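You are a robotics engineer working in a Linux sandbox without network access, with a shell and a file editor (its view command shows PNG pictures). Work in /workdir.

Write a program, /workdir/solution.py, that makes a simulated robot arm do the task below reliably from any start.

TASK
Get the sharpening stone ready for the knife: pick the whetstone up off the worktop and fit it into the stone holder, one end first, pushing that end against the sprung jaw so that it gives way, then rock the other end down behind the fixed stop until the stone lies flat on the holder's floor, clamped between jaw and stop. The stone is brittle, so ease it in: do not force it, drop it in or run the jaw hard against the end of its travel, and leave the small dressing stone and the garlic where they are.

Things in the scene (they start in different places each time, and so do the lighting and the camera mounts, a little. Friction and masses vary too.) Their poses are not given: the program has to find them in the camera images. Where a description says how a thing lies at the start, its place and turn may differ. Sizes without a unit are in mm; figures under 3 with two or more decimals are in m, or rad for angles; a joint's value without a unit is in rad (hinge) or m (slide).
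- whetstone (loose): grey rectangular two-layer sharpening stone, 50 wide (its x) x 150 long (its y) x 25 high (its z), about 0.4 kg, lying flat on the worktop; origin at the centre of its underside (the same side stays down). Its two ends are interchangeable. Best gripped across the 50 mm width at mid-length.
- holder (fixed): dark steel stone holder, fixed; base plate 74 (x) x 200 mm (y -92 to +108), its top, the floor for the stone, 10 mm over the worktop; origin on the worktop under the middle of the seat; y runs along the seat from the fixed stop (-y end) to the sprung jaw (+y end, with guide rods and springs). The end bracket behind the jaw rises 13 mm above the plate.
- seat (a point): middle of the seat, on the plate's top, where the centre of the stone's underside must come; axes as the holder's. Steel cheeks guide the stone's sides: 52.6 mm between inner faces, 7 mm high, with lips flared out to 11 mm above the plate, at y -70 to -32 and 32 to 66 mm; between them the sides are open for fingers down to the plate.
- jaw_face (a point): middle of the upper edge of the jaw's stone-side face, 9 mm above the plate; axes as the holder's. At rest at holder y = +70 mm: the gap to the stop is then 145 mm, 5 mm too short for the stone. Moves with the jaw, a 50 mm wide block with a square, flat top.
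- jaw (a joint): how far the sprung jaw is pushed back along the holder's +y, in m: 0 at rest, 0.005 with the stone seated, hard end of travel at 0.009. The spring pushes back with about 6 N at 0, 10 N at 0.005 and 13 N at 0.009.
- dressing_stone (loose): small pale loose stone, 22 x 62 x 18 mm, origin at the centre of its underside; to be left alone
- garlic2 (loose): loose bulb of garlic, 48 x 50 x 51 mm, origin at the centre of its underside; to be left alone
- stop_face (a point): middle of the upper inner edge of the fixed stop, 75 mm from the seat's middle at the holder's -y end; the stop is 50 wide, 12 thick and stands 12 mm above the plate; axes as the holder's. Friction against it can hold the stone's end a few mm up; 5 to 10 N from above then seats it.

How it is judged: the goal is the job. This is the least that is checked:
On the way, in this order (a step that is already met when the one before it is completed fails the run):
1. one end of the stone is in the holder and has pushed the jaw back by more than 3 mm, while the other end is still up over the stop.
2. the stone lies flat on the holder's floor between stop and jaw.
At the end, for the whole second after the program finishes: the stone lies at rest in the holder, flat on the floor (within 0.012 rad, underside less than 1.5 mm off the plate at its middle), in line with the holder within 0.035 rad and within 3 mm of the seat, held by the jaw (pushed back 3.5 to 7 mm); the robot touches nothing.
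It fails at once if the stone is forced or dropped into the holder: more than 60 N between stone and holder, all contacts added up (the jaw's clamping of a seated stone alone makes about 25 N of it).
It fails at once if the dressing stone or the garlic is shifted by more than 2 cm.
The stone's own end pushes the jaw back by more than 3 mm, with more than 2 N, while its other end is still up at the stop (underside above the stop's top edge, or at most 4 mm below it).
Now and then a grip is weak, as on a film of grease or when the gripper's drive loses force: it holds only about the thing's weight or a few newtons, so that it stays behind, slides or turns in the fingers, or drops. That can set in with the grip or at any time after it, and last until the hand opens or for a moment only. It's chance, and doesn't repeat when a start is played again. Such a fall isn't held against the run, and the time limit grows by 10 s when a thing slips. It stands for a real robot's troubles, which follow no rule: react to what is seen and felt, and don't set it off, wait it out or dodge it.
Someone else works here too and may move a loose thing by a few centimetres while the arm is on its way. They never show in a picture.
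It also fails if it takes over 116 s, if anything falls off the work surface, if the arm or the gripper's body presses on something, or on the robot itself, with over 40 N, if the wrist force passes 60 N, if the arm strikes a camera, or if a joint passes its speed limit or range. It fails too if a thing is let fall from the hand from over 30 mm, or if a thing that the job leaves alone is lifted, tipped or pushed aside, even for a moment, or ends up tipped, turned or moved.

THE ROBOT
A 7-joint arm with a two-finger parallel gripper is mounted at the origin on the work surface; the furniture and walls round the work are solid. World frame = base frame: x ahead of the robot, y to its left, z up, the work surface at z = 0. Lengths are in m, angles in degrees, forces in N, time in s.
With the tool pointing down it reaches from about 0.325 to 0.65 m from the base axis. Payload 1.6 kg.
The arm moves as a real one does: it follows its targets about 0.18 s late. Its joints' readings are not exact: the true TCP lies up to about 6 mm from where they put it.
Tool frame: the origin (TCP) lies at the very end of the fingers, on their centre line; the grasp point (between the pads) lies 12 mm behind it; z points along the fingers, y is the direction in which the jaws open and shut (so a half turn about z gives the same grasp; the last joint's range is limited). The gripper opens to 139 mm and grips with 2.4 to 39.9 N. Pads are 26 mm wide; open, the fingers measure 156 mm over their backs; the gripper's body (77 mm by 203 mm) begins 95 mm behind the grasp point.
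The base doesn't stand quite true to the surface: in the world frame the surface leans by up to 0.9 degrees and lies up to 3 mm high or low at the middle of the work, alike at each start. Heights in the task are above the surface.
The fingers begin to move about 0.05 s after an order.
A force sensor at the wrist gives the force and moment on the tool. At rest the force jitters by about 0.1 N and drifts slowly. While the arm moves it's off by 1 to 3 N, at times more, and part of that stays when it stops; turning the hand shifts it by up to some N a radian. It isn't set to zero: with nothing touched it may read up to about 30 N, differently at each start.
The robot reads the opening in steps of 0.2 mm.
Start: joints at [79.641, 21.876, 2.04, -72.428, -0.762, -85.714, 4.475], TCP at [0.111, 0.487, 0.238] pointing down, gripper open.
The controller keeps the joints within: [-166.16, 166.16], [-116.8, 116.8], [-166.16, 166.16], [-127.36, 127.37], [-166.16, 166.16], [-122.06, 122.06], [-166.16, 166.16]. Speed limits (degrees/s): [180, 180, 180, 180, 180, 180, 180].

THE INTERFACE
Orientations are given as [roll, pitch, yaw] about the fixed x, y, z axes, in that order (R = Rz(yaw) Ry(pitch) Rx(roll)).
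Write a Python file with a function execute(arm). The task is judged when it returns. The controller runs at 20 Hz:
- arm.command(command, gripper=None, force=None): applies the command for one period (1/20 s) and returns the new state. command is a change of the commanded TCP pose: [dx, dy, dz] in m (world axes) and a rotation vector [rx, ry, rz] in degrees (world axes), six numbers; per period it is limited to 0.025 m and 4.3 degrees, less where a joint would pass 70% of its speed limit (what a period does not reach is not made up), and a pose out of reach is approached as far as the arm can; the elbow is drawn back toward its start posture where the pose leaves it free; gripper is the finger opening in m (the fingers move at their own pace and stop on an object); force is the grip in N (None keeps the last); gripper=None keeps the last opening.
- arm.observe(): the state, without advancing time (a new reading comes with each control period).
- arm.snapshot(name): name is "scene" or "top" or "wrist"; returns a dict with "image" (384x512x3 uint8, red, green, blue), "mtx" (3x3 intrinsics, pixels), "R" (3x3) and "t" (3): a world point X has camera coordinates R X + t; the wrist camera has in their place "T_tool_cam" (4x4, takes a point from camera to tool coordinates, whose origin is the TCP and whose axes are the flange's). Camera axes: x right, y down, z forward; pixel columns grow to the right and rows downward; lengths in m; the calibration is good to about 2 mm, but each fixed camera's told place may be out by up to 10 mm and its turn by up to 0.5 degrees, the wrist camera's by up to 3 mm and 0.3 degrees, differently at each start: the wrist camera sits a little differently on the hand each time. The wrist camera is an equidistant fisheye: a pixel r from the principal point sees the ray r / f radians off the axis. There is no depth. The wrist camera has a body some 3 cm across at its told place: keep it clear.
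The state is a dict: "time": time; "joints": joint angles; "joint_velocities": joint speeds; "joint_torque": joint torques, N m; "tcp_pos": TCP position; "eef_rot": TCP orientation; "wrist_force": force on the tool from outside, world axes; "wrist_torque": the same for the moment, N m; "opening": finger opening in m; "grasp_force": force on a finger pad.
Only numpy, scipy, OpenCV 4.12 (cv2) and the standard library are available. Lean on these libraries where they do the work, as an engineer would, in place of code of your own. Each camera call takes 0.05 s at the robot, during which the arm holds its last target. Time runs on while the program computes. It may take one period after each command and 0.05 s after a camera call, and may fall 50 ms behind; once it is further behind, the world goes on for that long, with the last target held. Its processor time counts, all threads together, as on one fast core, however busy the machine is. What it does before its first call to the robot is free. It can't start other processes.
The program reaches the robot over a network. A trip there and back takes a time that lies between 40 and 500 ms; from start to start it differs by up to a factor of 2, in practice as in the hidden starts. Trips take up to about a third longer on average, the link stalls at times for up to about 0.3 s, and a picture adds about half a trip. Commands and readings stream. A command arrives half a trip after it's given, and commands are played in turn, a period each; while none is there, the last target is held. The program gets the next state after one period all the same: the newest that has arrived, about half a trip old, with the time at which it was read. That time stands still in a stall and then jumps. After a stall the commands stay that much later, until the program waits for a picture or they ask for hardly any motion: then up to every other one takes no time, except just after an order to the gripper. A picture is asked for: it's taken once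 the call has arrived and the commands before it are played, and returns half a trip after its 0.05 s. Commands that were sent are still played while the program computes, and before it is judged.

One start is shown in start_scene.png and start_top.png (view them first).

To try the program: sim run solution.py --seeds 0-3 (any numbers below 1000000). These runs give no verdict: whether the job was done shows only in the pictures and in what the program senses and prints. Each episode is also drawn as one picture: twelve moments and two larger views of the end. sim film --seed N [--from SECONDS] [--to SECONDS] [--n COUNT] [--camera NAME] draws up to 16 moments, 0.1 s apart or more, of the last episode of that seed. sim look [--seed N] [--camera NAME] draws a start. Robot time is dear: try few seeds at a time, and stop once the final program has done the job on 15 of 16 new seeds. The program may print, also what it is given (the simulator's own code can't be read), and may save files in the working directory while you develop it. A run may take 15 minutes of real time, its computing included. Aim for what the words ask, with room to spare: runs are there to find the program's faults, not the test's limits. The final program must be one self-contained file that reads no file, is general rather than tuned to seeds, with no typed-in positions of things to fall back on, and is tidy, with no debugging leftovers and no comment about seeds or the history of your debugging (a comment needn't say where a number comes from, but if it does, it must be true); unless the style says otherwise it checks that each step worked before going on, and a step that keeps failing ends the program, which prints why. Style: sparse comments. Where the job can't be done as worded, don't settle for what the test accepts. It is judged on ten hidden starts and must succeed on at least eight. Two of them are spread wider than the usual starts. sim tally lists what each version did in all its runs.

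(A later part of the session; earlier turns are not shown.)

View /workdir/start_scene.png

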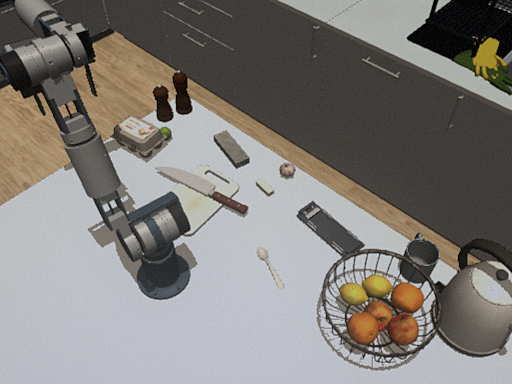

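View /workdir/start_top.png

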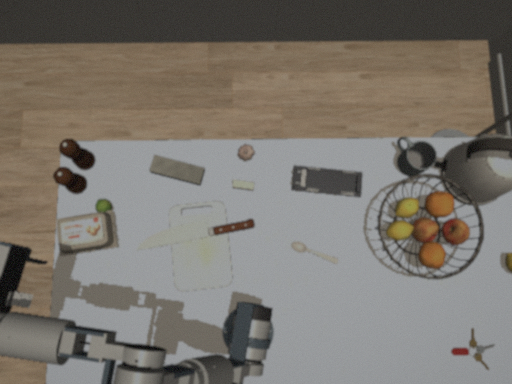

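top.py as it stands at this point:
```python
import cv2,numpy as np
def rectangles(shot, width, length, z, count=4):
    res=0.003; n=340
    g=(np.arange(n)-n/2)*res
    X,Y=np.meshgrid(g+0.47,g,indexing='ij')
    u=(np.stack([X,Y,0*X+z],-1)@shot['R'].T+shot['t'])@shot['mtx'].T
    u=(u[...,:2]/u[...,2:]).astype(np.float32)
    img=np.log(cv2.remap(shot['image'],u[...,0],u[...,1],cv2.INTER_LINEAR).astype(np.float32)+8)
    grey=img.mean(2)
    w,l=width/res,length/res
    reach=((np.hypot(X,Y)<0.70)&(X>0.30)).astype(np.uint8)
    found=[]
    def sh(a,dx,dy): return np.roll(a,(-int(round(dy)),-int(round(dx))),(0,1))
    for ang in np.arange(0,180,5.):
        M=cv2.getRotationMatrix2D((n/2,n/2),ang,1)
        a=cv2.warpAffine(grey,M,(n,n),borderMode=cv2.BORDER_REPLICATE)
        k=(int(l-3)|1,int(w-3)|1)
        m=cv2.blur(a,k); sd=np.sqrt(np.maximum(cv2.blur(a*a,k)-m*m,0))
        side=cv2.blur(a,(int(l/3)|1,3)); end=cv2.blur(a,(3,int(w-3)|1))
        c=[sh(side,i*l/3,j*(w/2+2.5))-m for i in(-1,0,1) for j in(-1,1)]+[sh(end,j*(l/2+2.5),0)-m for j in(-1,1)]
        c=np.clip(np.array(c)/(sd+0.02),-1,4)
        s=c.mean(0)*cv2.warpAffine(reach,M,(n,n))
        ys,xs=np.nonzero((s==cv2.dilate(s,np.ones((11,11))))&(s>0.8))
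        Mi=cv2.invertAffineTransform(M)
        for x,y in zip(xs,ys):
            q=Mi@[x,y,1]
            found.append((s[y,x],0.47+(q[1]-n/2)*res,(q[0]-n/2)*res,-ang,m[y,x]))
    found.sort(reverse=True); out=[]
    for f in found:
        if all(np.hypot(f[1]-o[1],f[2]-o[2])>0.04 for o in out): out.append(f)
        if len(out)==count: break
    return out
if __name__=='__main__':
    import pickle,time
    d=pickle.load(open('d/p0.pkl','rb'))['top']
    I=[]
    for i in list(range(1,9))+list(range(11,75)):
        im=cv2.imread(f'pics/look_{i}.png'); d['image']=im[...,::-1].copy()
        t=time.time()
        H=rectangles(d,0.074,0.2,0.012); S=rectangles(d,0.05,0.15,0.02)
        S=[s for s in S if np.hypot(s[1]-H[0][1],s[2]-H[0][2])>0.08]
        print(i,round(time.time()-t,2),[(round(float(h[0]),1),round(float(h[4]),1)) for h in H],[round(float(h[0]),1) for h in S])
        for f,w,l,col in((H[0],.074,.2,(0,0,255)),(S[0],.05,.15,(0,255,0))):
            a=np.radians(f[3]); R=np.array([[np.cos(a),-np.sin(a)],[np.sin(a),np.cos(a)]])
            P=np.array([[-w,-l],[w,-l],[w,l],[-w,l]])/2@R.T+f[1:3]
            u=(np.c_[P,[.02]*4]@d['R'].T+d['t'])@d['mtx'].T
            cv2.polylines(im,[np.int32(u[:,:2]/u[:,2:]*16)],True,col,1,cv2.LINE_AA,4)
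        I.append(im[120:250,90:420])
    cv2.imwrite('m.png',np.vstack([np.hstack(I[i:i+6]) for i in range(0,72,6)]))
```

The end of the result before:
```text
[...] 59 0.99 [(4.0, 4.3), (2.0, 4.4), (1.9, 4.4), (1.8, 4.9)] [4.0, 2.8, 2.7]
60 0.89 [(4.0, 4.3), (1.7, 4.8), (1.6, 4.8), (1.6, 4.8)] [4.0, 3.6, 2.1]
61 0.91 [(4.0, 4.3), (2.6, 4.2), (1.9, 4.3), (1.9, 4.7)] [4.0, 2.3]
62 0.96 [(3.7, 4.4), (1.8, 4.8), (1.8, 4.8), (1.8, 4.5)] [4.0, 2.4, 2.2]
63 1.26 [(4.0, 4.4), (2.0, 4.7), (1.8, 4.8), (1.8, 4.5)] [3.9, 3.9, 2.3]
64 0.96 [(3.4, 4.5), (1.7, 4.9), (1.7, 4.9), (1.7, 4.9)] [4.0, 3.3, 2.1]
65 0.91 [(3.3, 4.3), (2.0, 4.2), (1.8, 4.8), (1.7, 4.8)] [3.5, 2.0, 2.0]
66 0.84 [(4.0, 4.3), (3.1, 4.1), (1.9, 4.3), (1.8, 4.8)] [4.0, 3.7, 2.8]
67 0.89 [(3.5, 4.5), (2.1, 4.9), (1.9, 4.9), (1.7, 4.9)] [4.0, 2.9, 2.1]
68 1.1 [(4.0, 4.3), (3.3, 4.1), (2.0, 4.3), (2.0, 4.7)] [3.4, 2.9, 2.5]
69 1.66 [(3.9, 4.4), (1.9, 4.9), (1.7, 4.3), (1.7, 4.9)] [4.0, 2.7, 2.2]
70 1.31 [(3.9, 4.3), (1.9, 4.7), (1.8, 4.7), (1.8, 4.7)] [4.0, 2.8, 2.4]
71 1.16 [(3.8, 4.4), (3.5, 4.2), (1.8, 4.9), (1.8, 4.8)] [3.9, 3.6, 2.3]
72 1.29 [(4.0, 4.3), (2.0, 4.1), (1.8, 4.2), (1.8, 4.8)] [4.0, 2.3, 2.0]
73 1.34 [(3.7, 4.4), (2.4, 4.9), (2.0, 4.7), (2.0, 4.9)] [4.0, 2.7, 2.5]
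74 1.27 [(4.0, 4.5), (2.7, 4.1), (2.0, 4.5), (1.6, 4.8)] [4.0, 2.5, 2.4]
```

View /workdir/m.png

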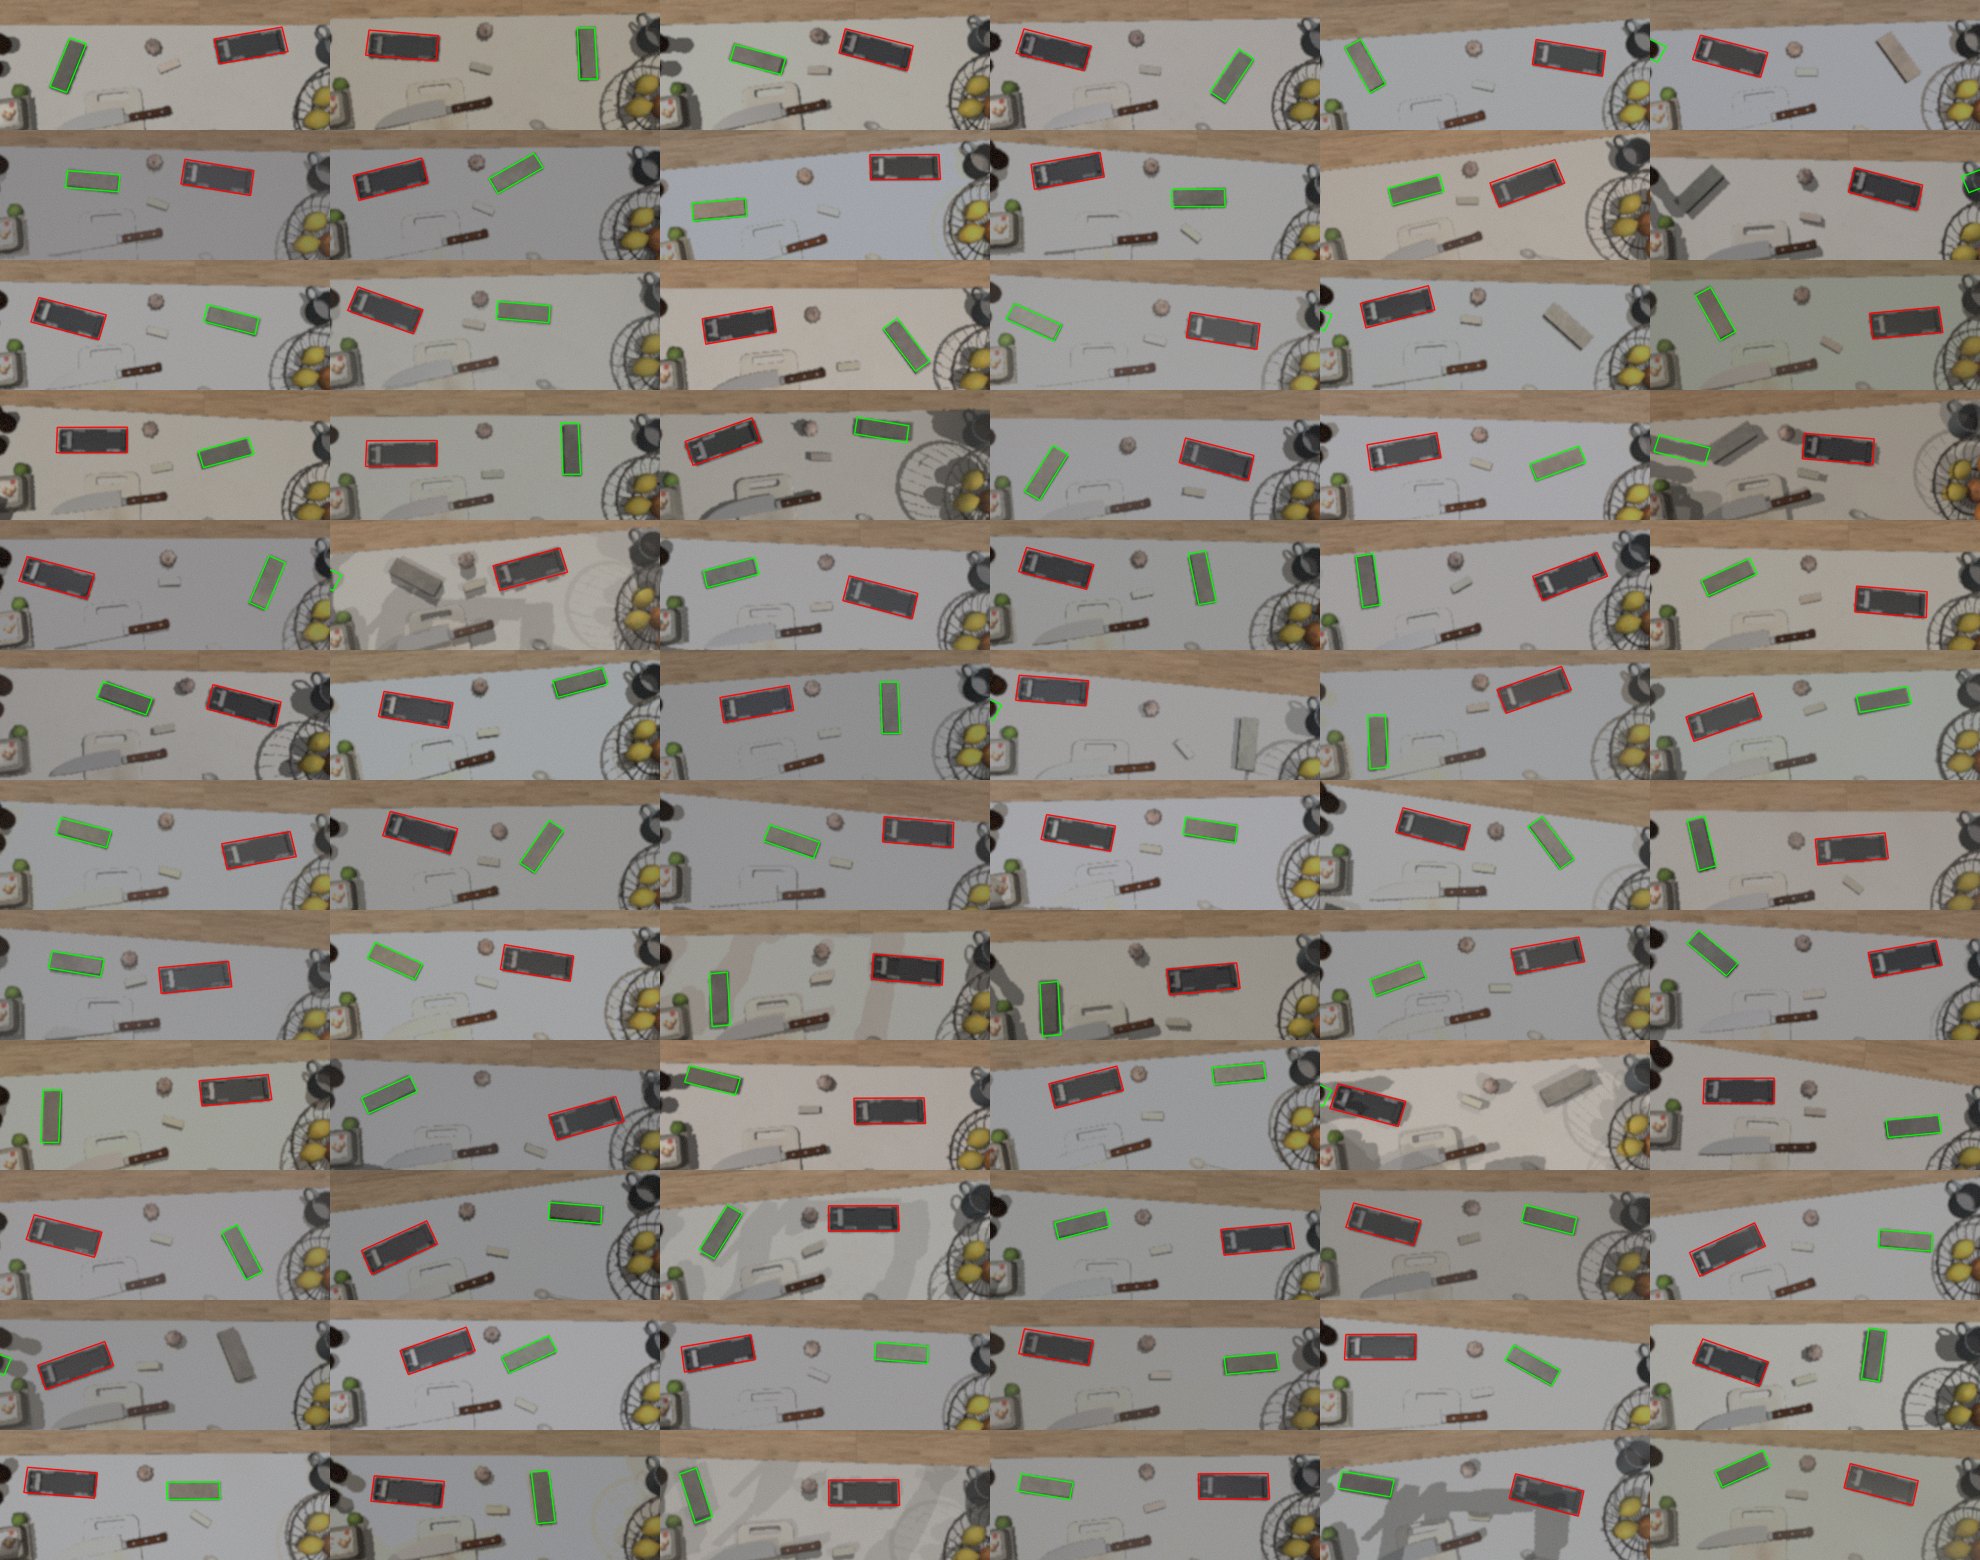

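```bash
cd /workdir; python3 - <<'E'
src=open('top.py').read().split("if __name__")[0].replace("<0.70)&(X>0.30)","<0.65)&(X>0.33)&(abs(Y)<0.33)")
src+='''
import pickle,time
from scipy.spatial.transform import Rotation as Rot
def execute(arm):
    s=arm.observe(); top=arm.snapshot('top'); scene=arm.snapshot('scene')
    t=arm.observe()['time']
    H=rectangles(top,0.074,0.2,0.012); S=rectangles(top,0.05,0.15,0.02)
    S=[q for q in S if np.hypot(q[1]-H[0][1],q[2]-H[0][2])>0.08]
    print(t,H[0],S[0],arm.command([0]*6)['time'])
    cur=[s['tcp_pos'].copy(),Rot.from_euler('xyz',s['eef_rot'],degrees=True)]
    views=[]; log=[]
    def move(p,yaw,v=0.25):
        R=Rot.from_euler('xyz',[180,0,yaw],degrees=True)
        d=np.array(p)-cur[0]; r=(R*cur[1].inv()).as_rotvec(degrees=True)
        n=int(max(np.linalg.norm(d)/v,np.linalg.norm(r)/50,0.3)*20*1.5)
        f=np.linspace(0,1,n+1); f=np.diff(f*f*(3-2*f))
        for k in f: log.append(arm.command(list(d*k)+list(r*k),gripper=0.09))
        cur[:]=[np.array(p),R]
        for k in range(8): log.append(arm.command([0]*6))
    def snap(tag):
        w=arm.snapshot('wrist'); st=arm.observe(); views.append((tag,w,st))
        print(tag,st['time'],np.round(st['tcp_pos']-cur[0],4),np.round(st['eef_rot'],2),np.round(st['joints']),np.round(st['wrist_force'],1))
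    yw=lambda f:(f[3]+90-0)%180
    h=H[0]; q=S[0]
    move([h[1],h[2],0.24],yw(h)); move([h[1],h[2],0.14],yw(h)); snap('h')
    move([h[1],h[2],0.045],yw(h)); snap('h')
    move([h[1],h[2],0.14],yw(h))
    move([q[1],q[2],0.14],yw(q)); snap('s')
    move([q[1],q[2],0.05],yw(q)); snap('s')
    pickle.dump(dict(top=top,scene=scene,views=views,H=h,S=q,log=log),open('d/p1_%d.pkl'%int(h[1]*1e4+h[2]*1e3),'wb'))
'''
open('p1.py','w').write(src)
E
sim run p1.py --seeds 0; sim run p1.py --seeds 25; sim run p1.py --seeds 15; ls d
python3 -c "
import pickle,glob,cv2,numpy as np
R=[np.hstack([v[1]['image'][...,::-1] for v in pickle.load(open(f,'rb'))['views']]) for f in sorted(glob.glob('d/p1_*'))]
cv2.imwrite('m.png',np.vstack(R))"
```

View /workdir/m.png

```text
seed 0: ran (16.97 s, 0.27 s of it while the program computed)
  peaks (forces smoothed over 0.04 s; joint_speed as a share of its limit): {'wrist_N': 1.14, 'joint_speed': 0.31}
  printed:
    0.7417 (np.float32(4.0), np.float64(0.4842151081817002), np.float64(-0.2533809990890843), np.float64(-170.0), np.float32(4.3187714)) (np.float32(4.0), np.float64(0.4298384258868013), np.float64(0.2668277496152715), np.float64(-110.0), np.float32(4.5986743)) 1.0667
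    h 7.825 [0.0021 0.     0.0015] [179.94  -0.24  99.82] [ -21.   32.   -6.  -74.    3.  -75. -126.] [ 1.7  5.4 -8.7]
    h 9.225 [0.002  0.     0.0012] [179.97  -0.26  99.82] [ -22.   37.   -4.  -83.    3.  -61. -126.] [ 1.3  5.  -8.7]
    s 14.1833 [ 0.0029 -0.0018  0.0013] [180.    -0.23 159.6 ] [  27.   24.   11.  -85.   -5.  -71. -120.] [-0.5  3.2 -8.5]
    s 15.5333 [0.0021 0.0002 0.0016] [179.93  -0.23 159.82] [  30.   30.    7.  -93.   -4.  -57. -121.] [-0.7  3.2 -8.6]
seed 0 drawn, picture: /workdir/pics/film_2_0.png
1 run
seed 25: ran (15.09 s, 0.14 s of it while the program computed)
  peaks (forces smoothed over 0.04 s; joint_speed as a share of its limit): {'wrist_N': 1.17, 'joint_speed': 0.36}
  printed:
    0.7917 (np.float32(3.7786005), np.float64(0.4373084620633399), np.float64(-0.14284699278366306), np.float64(-170.0), np.float32(4.4170117)) (np.float32(2.4754405), np.float64(0.435478875334514), np.float64(0.18620765814495918), np.float64(-30.0), np.float32(4.737208)) 0.975
    h 7.0667 [0.002  0.     0.0013] [179.97  -0.26  99.82] [  -6.   22.  -11.  -90.    5.  -68. -118.] [ 0.3 -4.4  0.4]
    h 8.4833 [0.0021 0.0001 0.0014] [179.95  -0.26  99.82] [  -8.   28.   -8.  -99.    5.  -53. -118.] [ 0.4 -4.   0.5]
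    s 12.2667 [ 0.002  -0.0003  0.0014] [179.96  -0.26  59.74] [ 29.  22.  -3. -89.   1. -68. -34.] [ 0.1 -3.9  0.3]
    s 13.6583 [0.002  0.0007 0.0016] [179.94  -0.3   59.9 ] [ 29.  28.  -3. -98.   2. -54. -34.] [ 0.4 -3.9  0.4]
seed 25 drawn, picture: /workdir/pics/film_3_25.png
1 run
seed 15: ran (14.34 s, 0.22 s of it while the program computed)
  peaks (forces smoothed over 0.04 s; joint_speed as a share of its limit): {'wrist_N': 1.18, 'joint_speed': 0.3}
  printed:
    0.7083 (np.float32(3.2971175), np.float64(0.41038005115962445), np.float64(-0.19956317721531444), np.float64(-5.0), np.float32(4.589198)) (np.float32(2.0495632), np.float64(0.563), np.float64(-0.036000000000000004), np.float64(-0.0), np.float32(4.845358)) 0.975
    h 7.1917 [0.002 0.    0.001] [-179.99   -0.26   84.82] [ -12.   22.  -13.  -90.    6.  -68. -112.] [-1.  -1.2  2.5]
    h 8.55 [0.0021 0.     0.0015] [179.93  -0.25  84.82] [ -15.   28.  -10. -100.    6.  -53. -112.] [-1.3 -1.2  2.6]
    s 11.6167 [ 0.0013 -0.0006  0.0014] [-179.95   -0.27   89.63] [ -2.  33.   2. -71.  -1. -76. -89.] [-1.3 -0.9  2.4]
    s 12.925 [0.0023 0.0003 0.0017] [179.9   -0.27  89.86] [ -1.  37.   1. -80.  -1. -63. -90.] [-1.2 -1.3  2.4]
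seed 15 drawn, picture: /workdir/pics/film_4_15.png
1 run
p0.pkl
p1_3904.pkl
p1_4230.pkl
p1_4588.pkl
```

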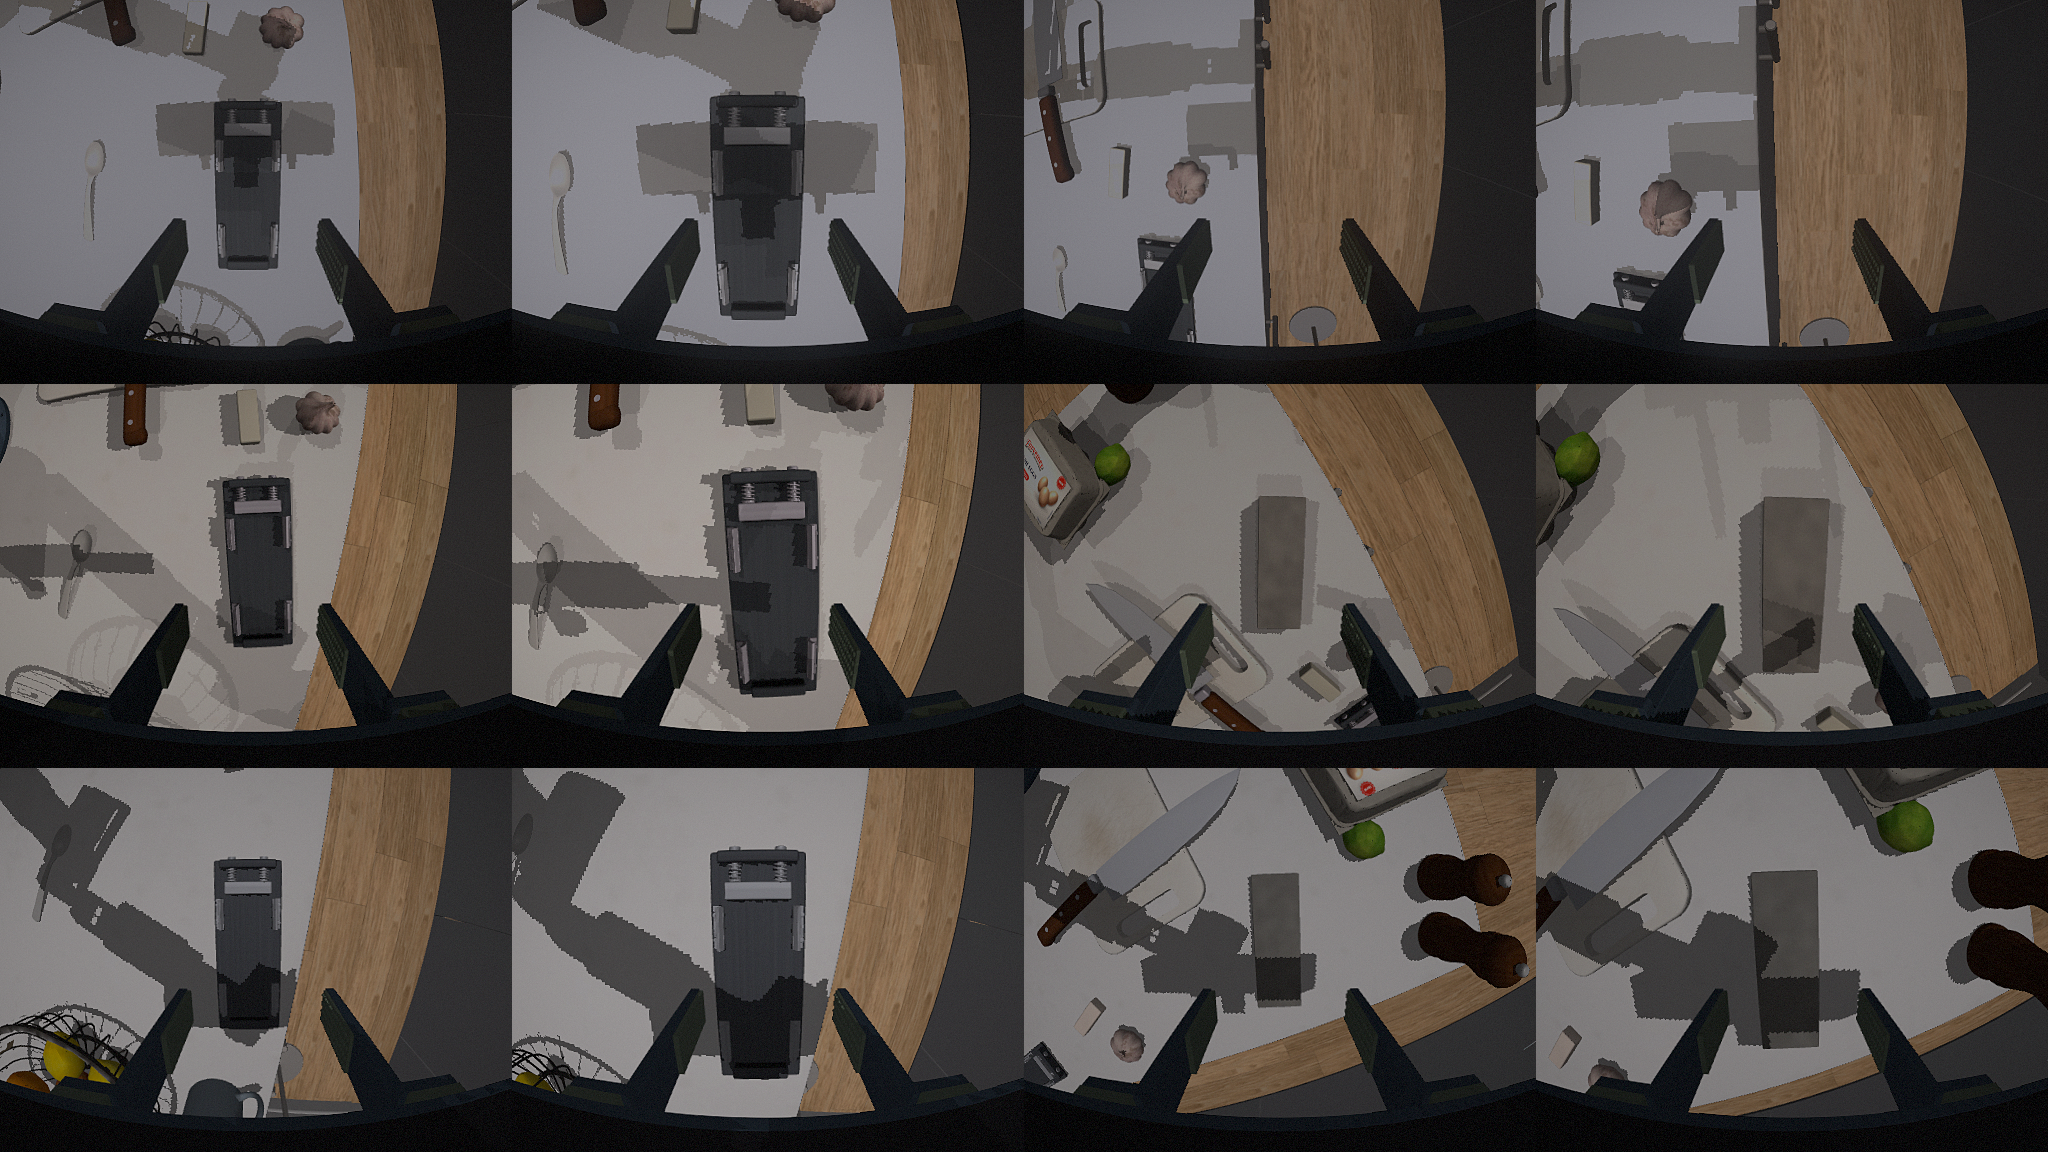

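```bash
cd /workdir; python3 -c "
import pickle,glob,cv2,numpy as np
D=[pickle.load(open(f,'rb')) for f in sorted(glob.glob('d/p1_*'))]
g=lambda i:np.uint8(np.clip((i/160.)**0.7*255,0,255))
R=[cv2.resize(g(d['views'][1][1]['image'][70:330,180:330,::-1]),None,fx=4,fy=4,interpolation=cv2.INTER_CUBIC) for d in D]
cv2.imwrite('m.png',np.hstack(R))
R=[cv2.resize(g(d['views'][k][1]['image'][90:300,190:320,::-1]),None,fx=4,fy=4,interpolation=cv2.INTER_CUBIC) for d in D[1:] for k in (2,3)]
cv2.imwrite('m2.png',np.hstack(R))
for d in D: print(d['views'][0][1]['T_tool_cam'].round(4),d['views'][0][1]['mtx'].round(1), d['top']['R'].round(3),d['top']['t'],d['top']['mtx'])
"
```

View /workdir/m.png

View /workdir/m2.png

```text
[[ 2.000e-04 -9.628e-01 -2.701e-01  8.290e-02]
 [ 1.000e+00  0.000e+00  7.000e-04 -5.000e-04]
 [-6.000e-04 -2.701e-01  9.628e-01 -1.894e-01]
 [ 0.000e+00  0.000e+00  0.000e+00  1.000e+00]] [[297.3   0.  255.3]
 [  0.  297.3 192.3]
 [  0.    0.    1. ]] [[ 0.057 -0.998  0.004]
 [-0.977 -0.057 -0.207]
 [ 0.207  0.008 -0.978]] [-0.01740739  0.38963665  1.27358943] [[474.85711737   0.         249.69683545]
 [  0.         474.85711737 191.08688112]
 [  0.           0.           1.        ]]
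[[ 2.000e-04 -9.628e-01 -2.701e-01  8.290e-02]
 [ 1.000e+00  0.000e+00  7.000e-04 -5.000e-04]
 [-6.000e-04 -2.701e-01  9.628e-01 -1.894e-01]
 [ 0.000e+00  0.000e+00  0.000e+00  1.000e+00]] [[297.3   0.  255.3]
 [  0.  297.3 192.3]
 [  0.    0.    1. ]] [[-0.081 -0.997  0.017]
 [-0.978  0.076 -0.195]
 [ 0.193 -0.032 -0.981]] [0.00966475 0.37516448 1.29716858] [[474.85711737   0.         249.69683545]
 [  0.         474.85711737 191.08688112]
 [  0.           0.           1.        ]]
[[ 2.000e-04 -9.628e-01 -2.701e-01  8.290e-02]
 [ 1.000e+00  0.000e+00  7.000e-04 -5.000e-04]
 [-6.000e-04 -2.701e-01  9.628e-01 -1.894e-01]
 [ 0.000e+00  0.000e+00  0.000e+00  1.000e+00]] [[297.3   0.  255.3]
 [  0.  297.3 192.3]
 [  0.    0.    1. ]] [[-0.007 -1.     0.01 ]
 [-0.98   0.005 -0.201]
 [ 0.201 -0.012 -0.979]] [0.01023889 0.4045481  1.27874559] [[474.85711737   0.         249.69683545]
 [  0.         474.85711737 191.08688112]
 [  0.           0.           1.        ]]
```

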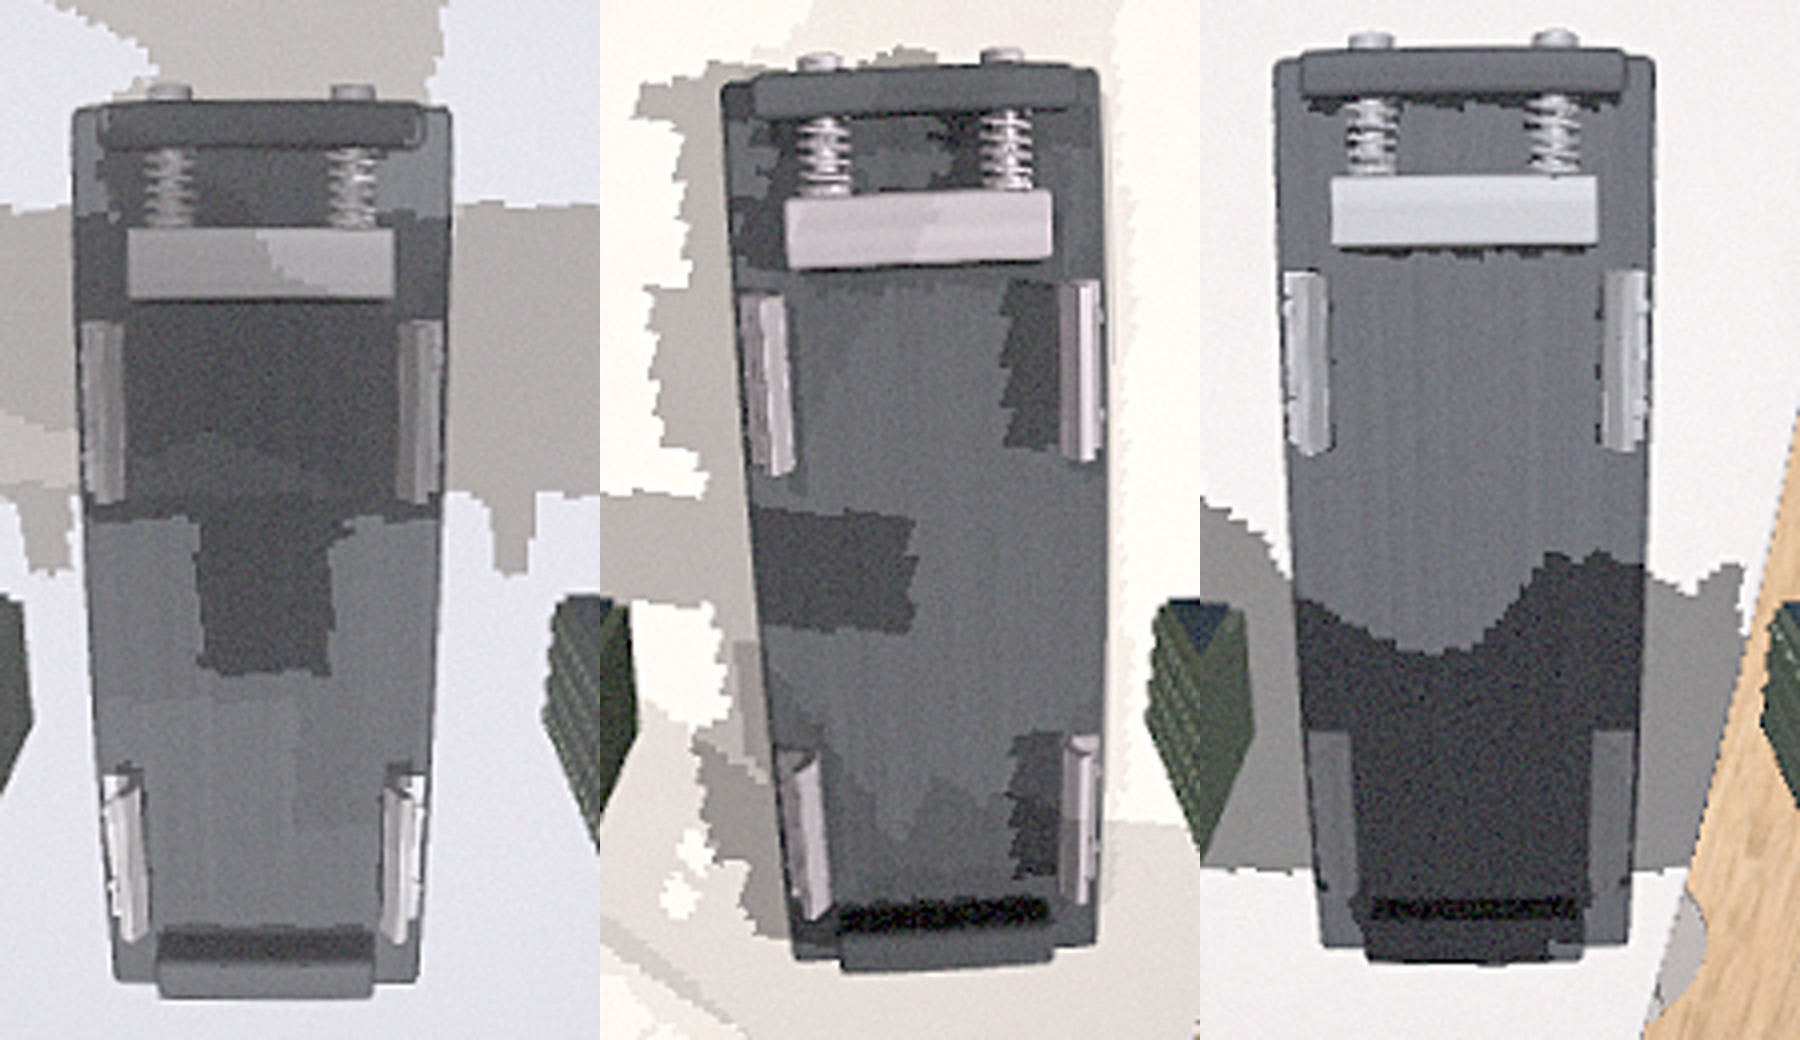

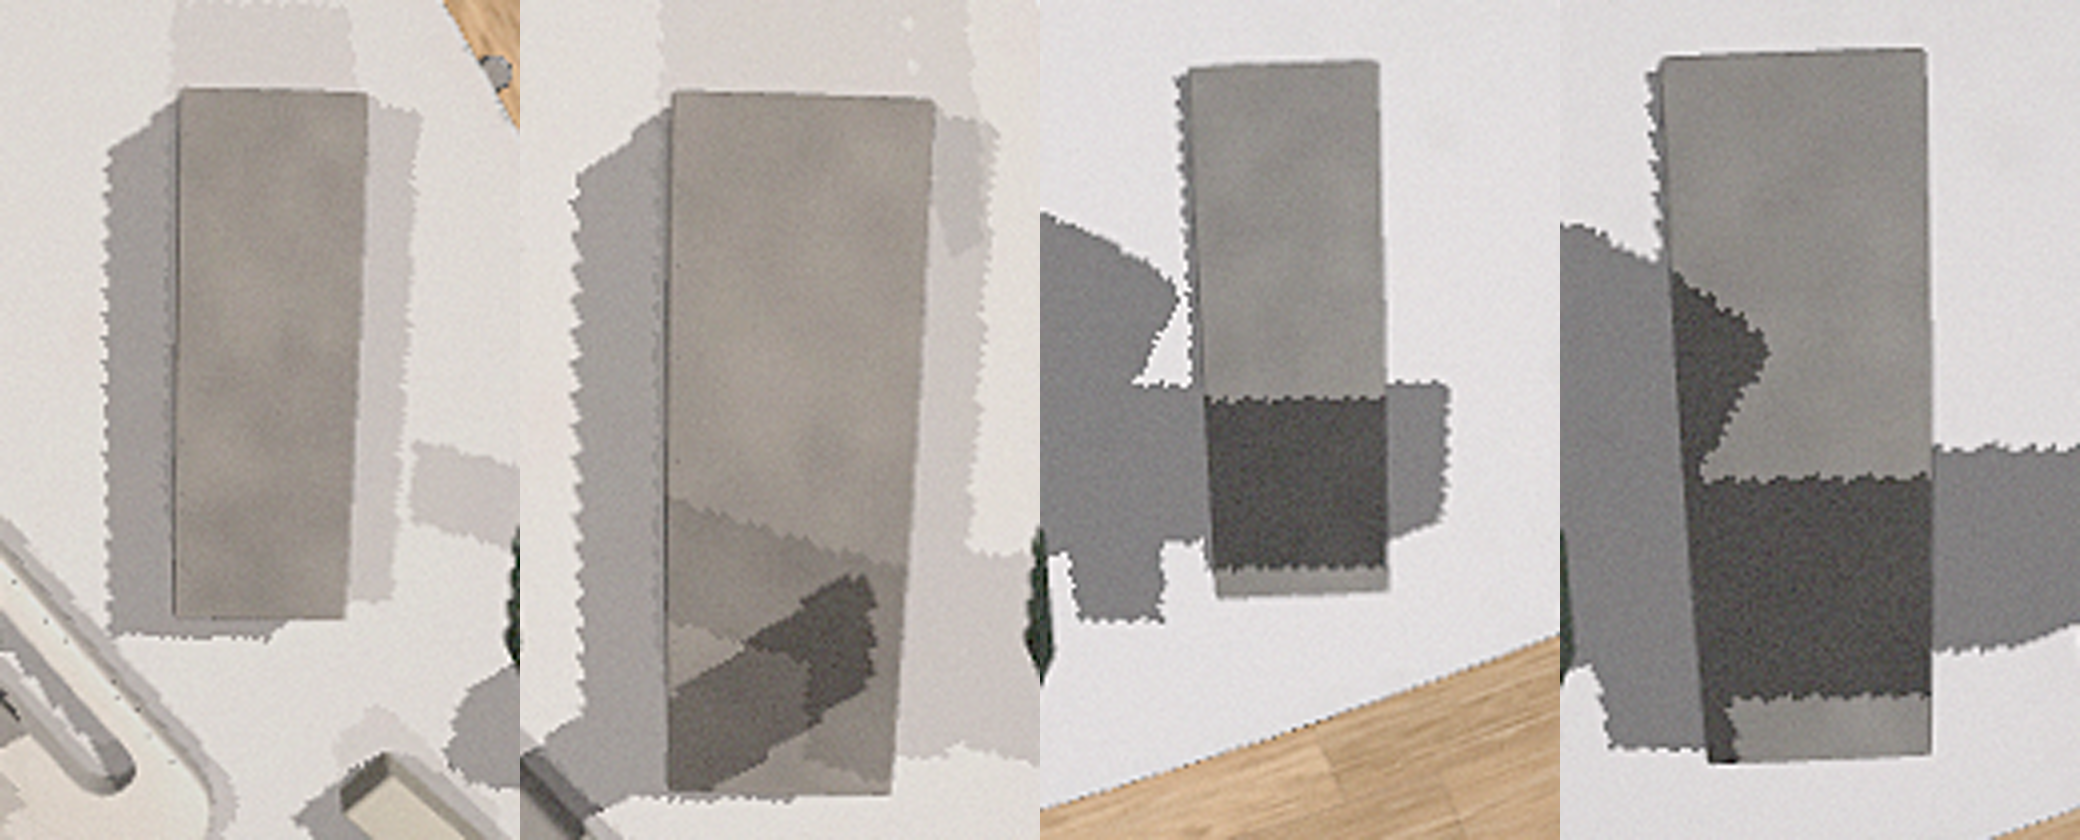

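```bash
cd /workdir; python3 -c "
import pickle,cv2,numpy as np
d=pickle.load(open('d/p0.pkl','rb'))
a=cv2.resize(d['scene']['image'][40:384,100:512,::-1],None,fx=3,fy=3,interpolation=cv2.INTER_CUBIC)
b=cv2.resize(d['top']['image'][110:310,40:512,::-1],None,fx=3,fy=3,interpolation=cv2.INTER_CUBIC)
cv2.imwrite('m.png',np.vstack([np.pad(a,((0,0),(0,b.shape[1]-a.shape[1]),(0,0))),b]))
"
```

View /workdir/m.png

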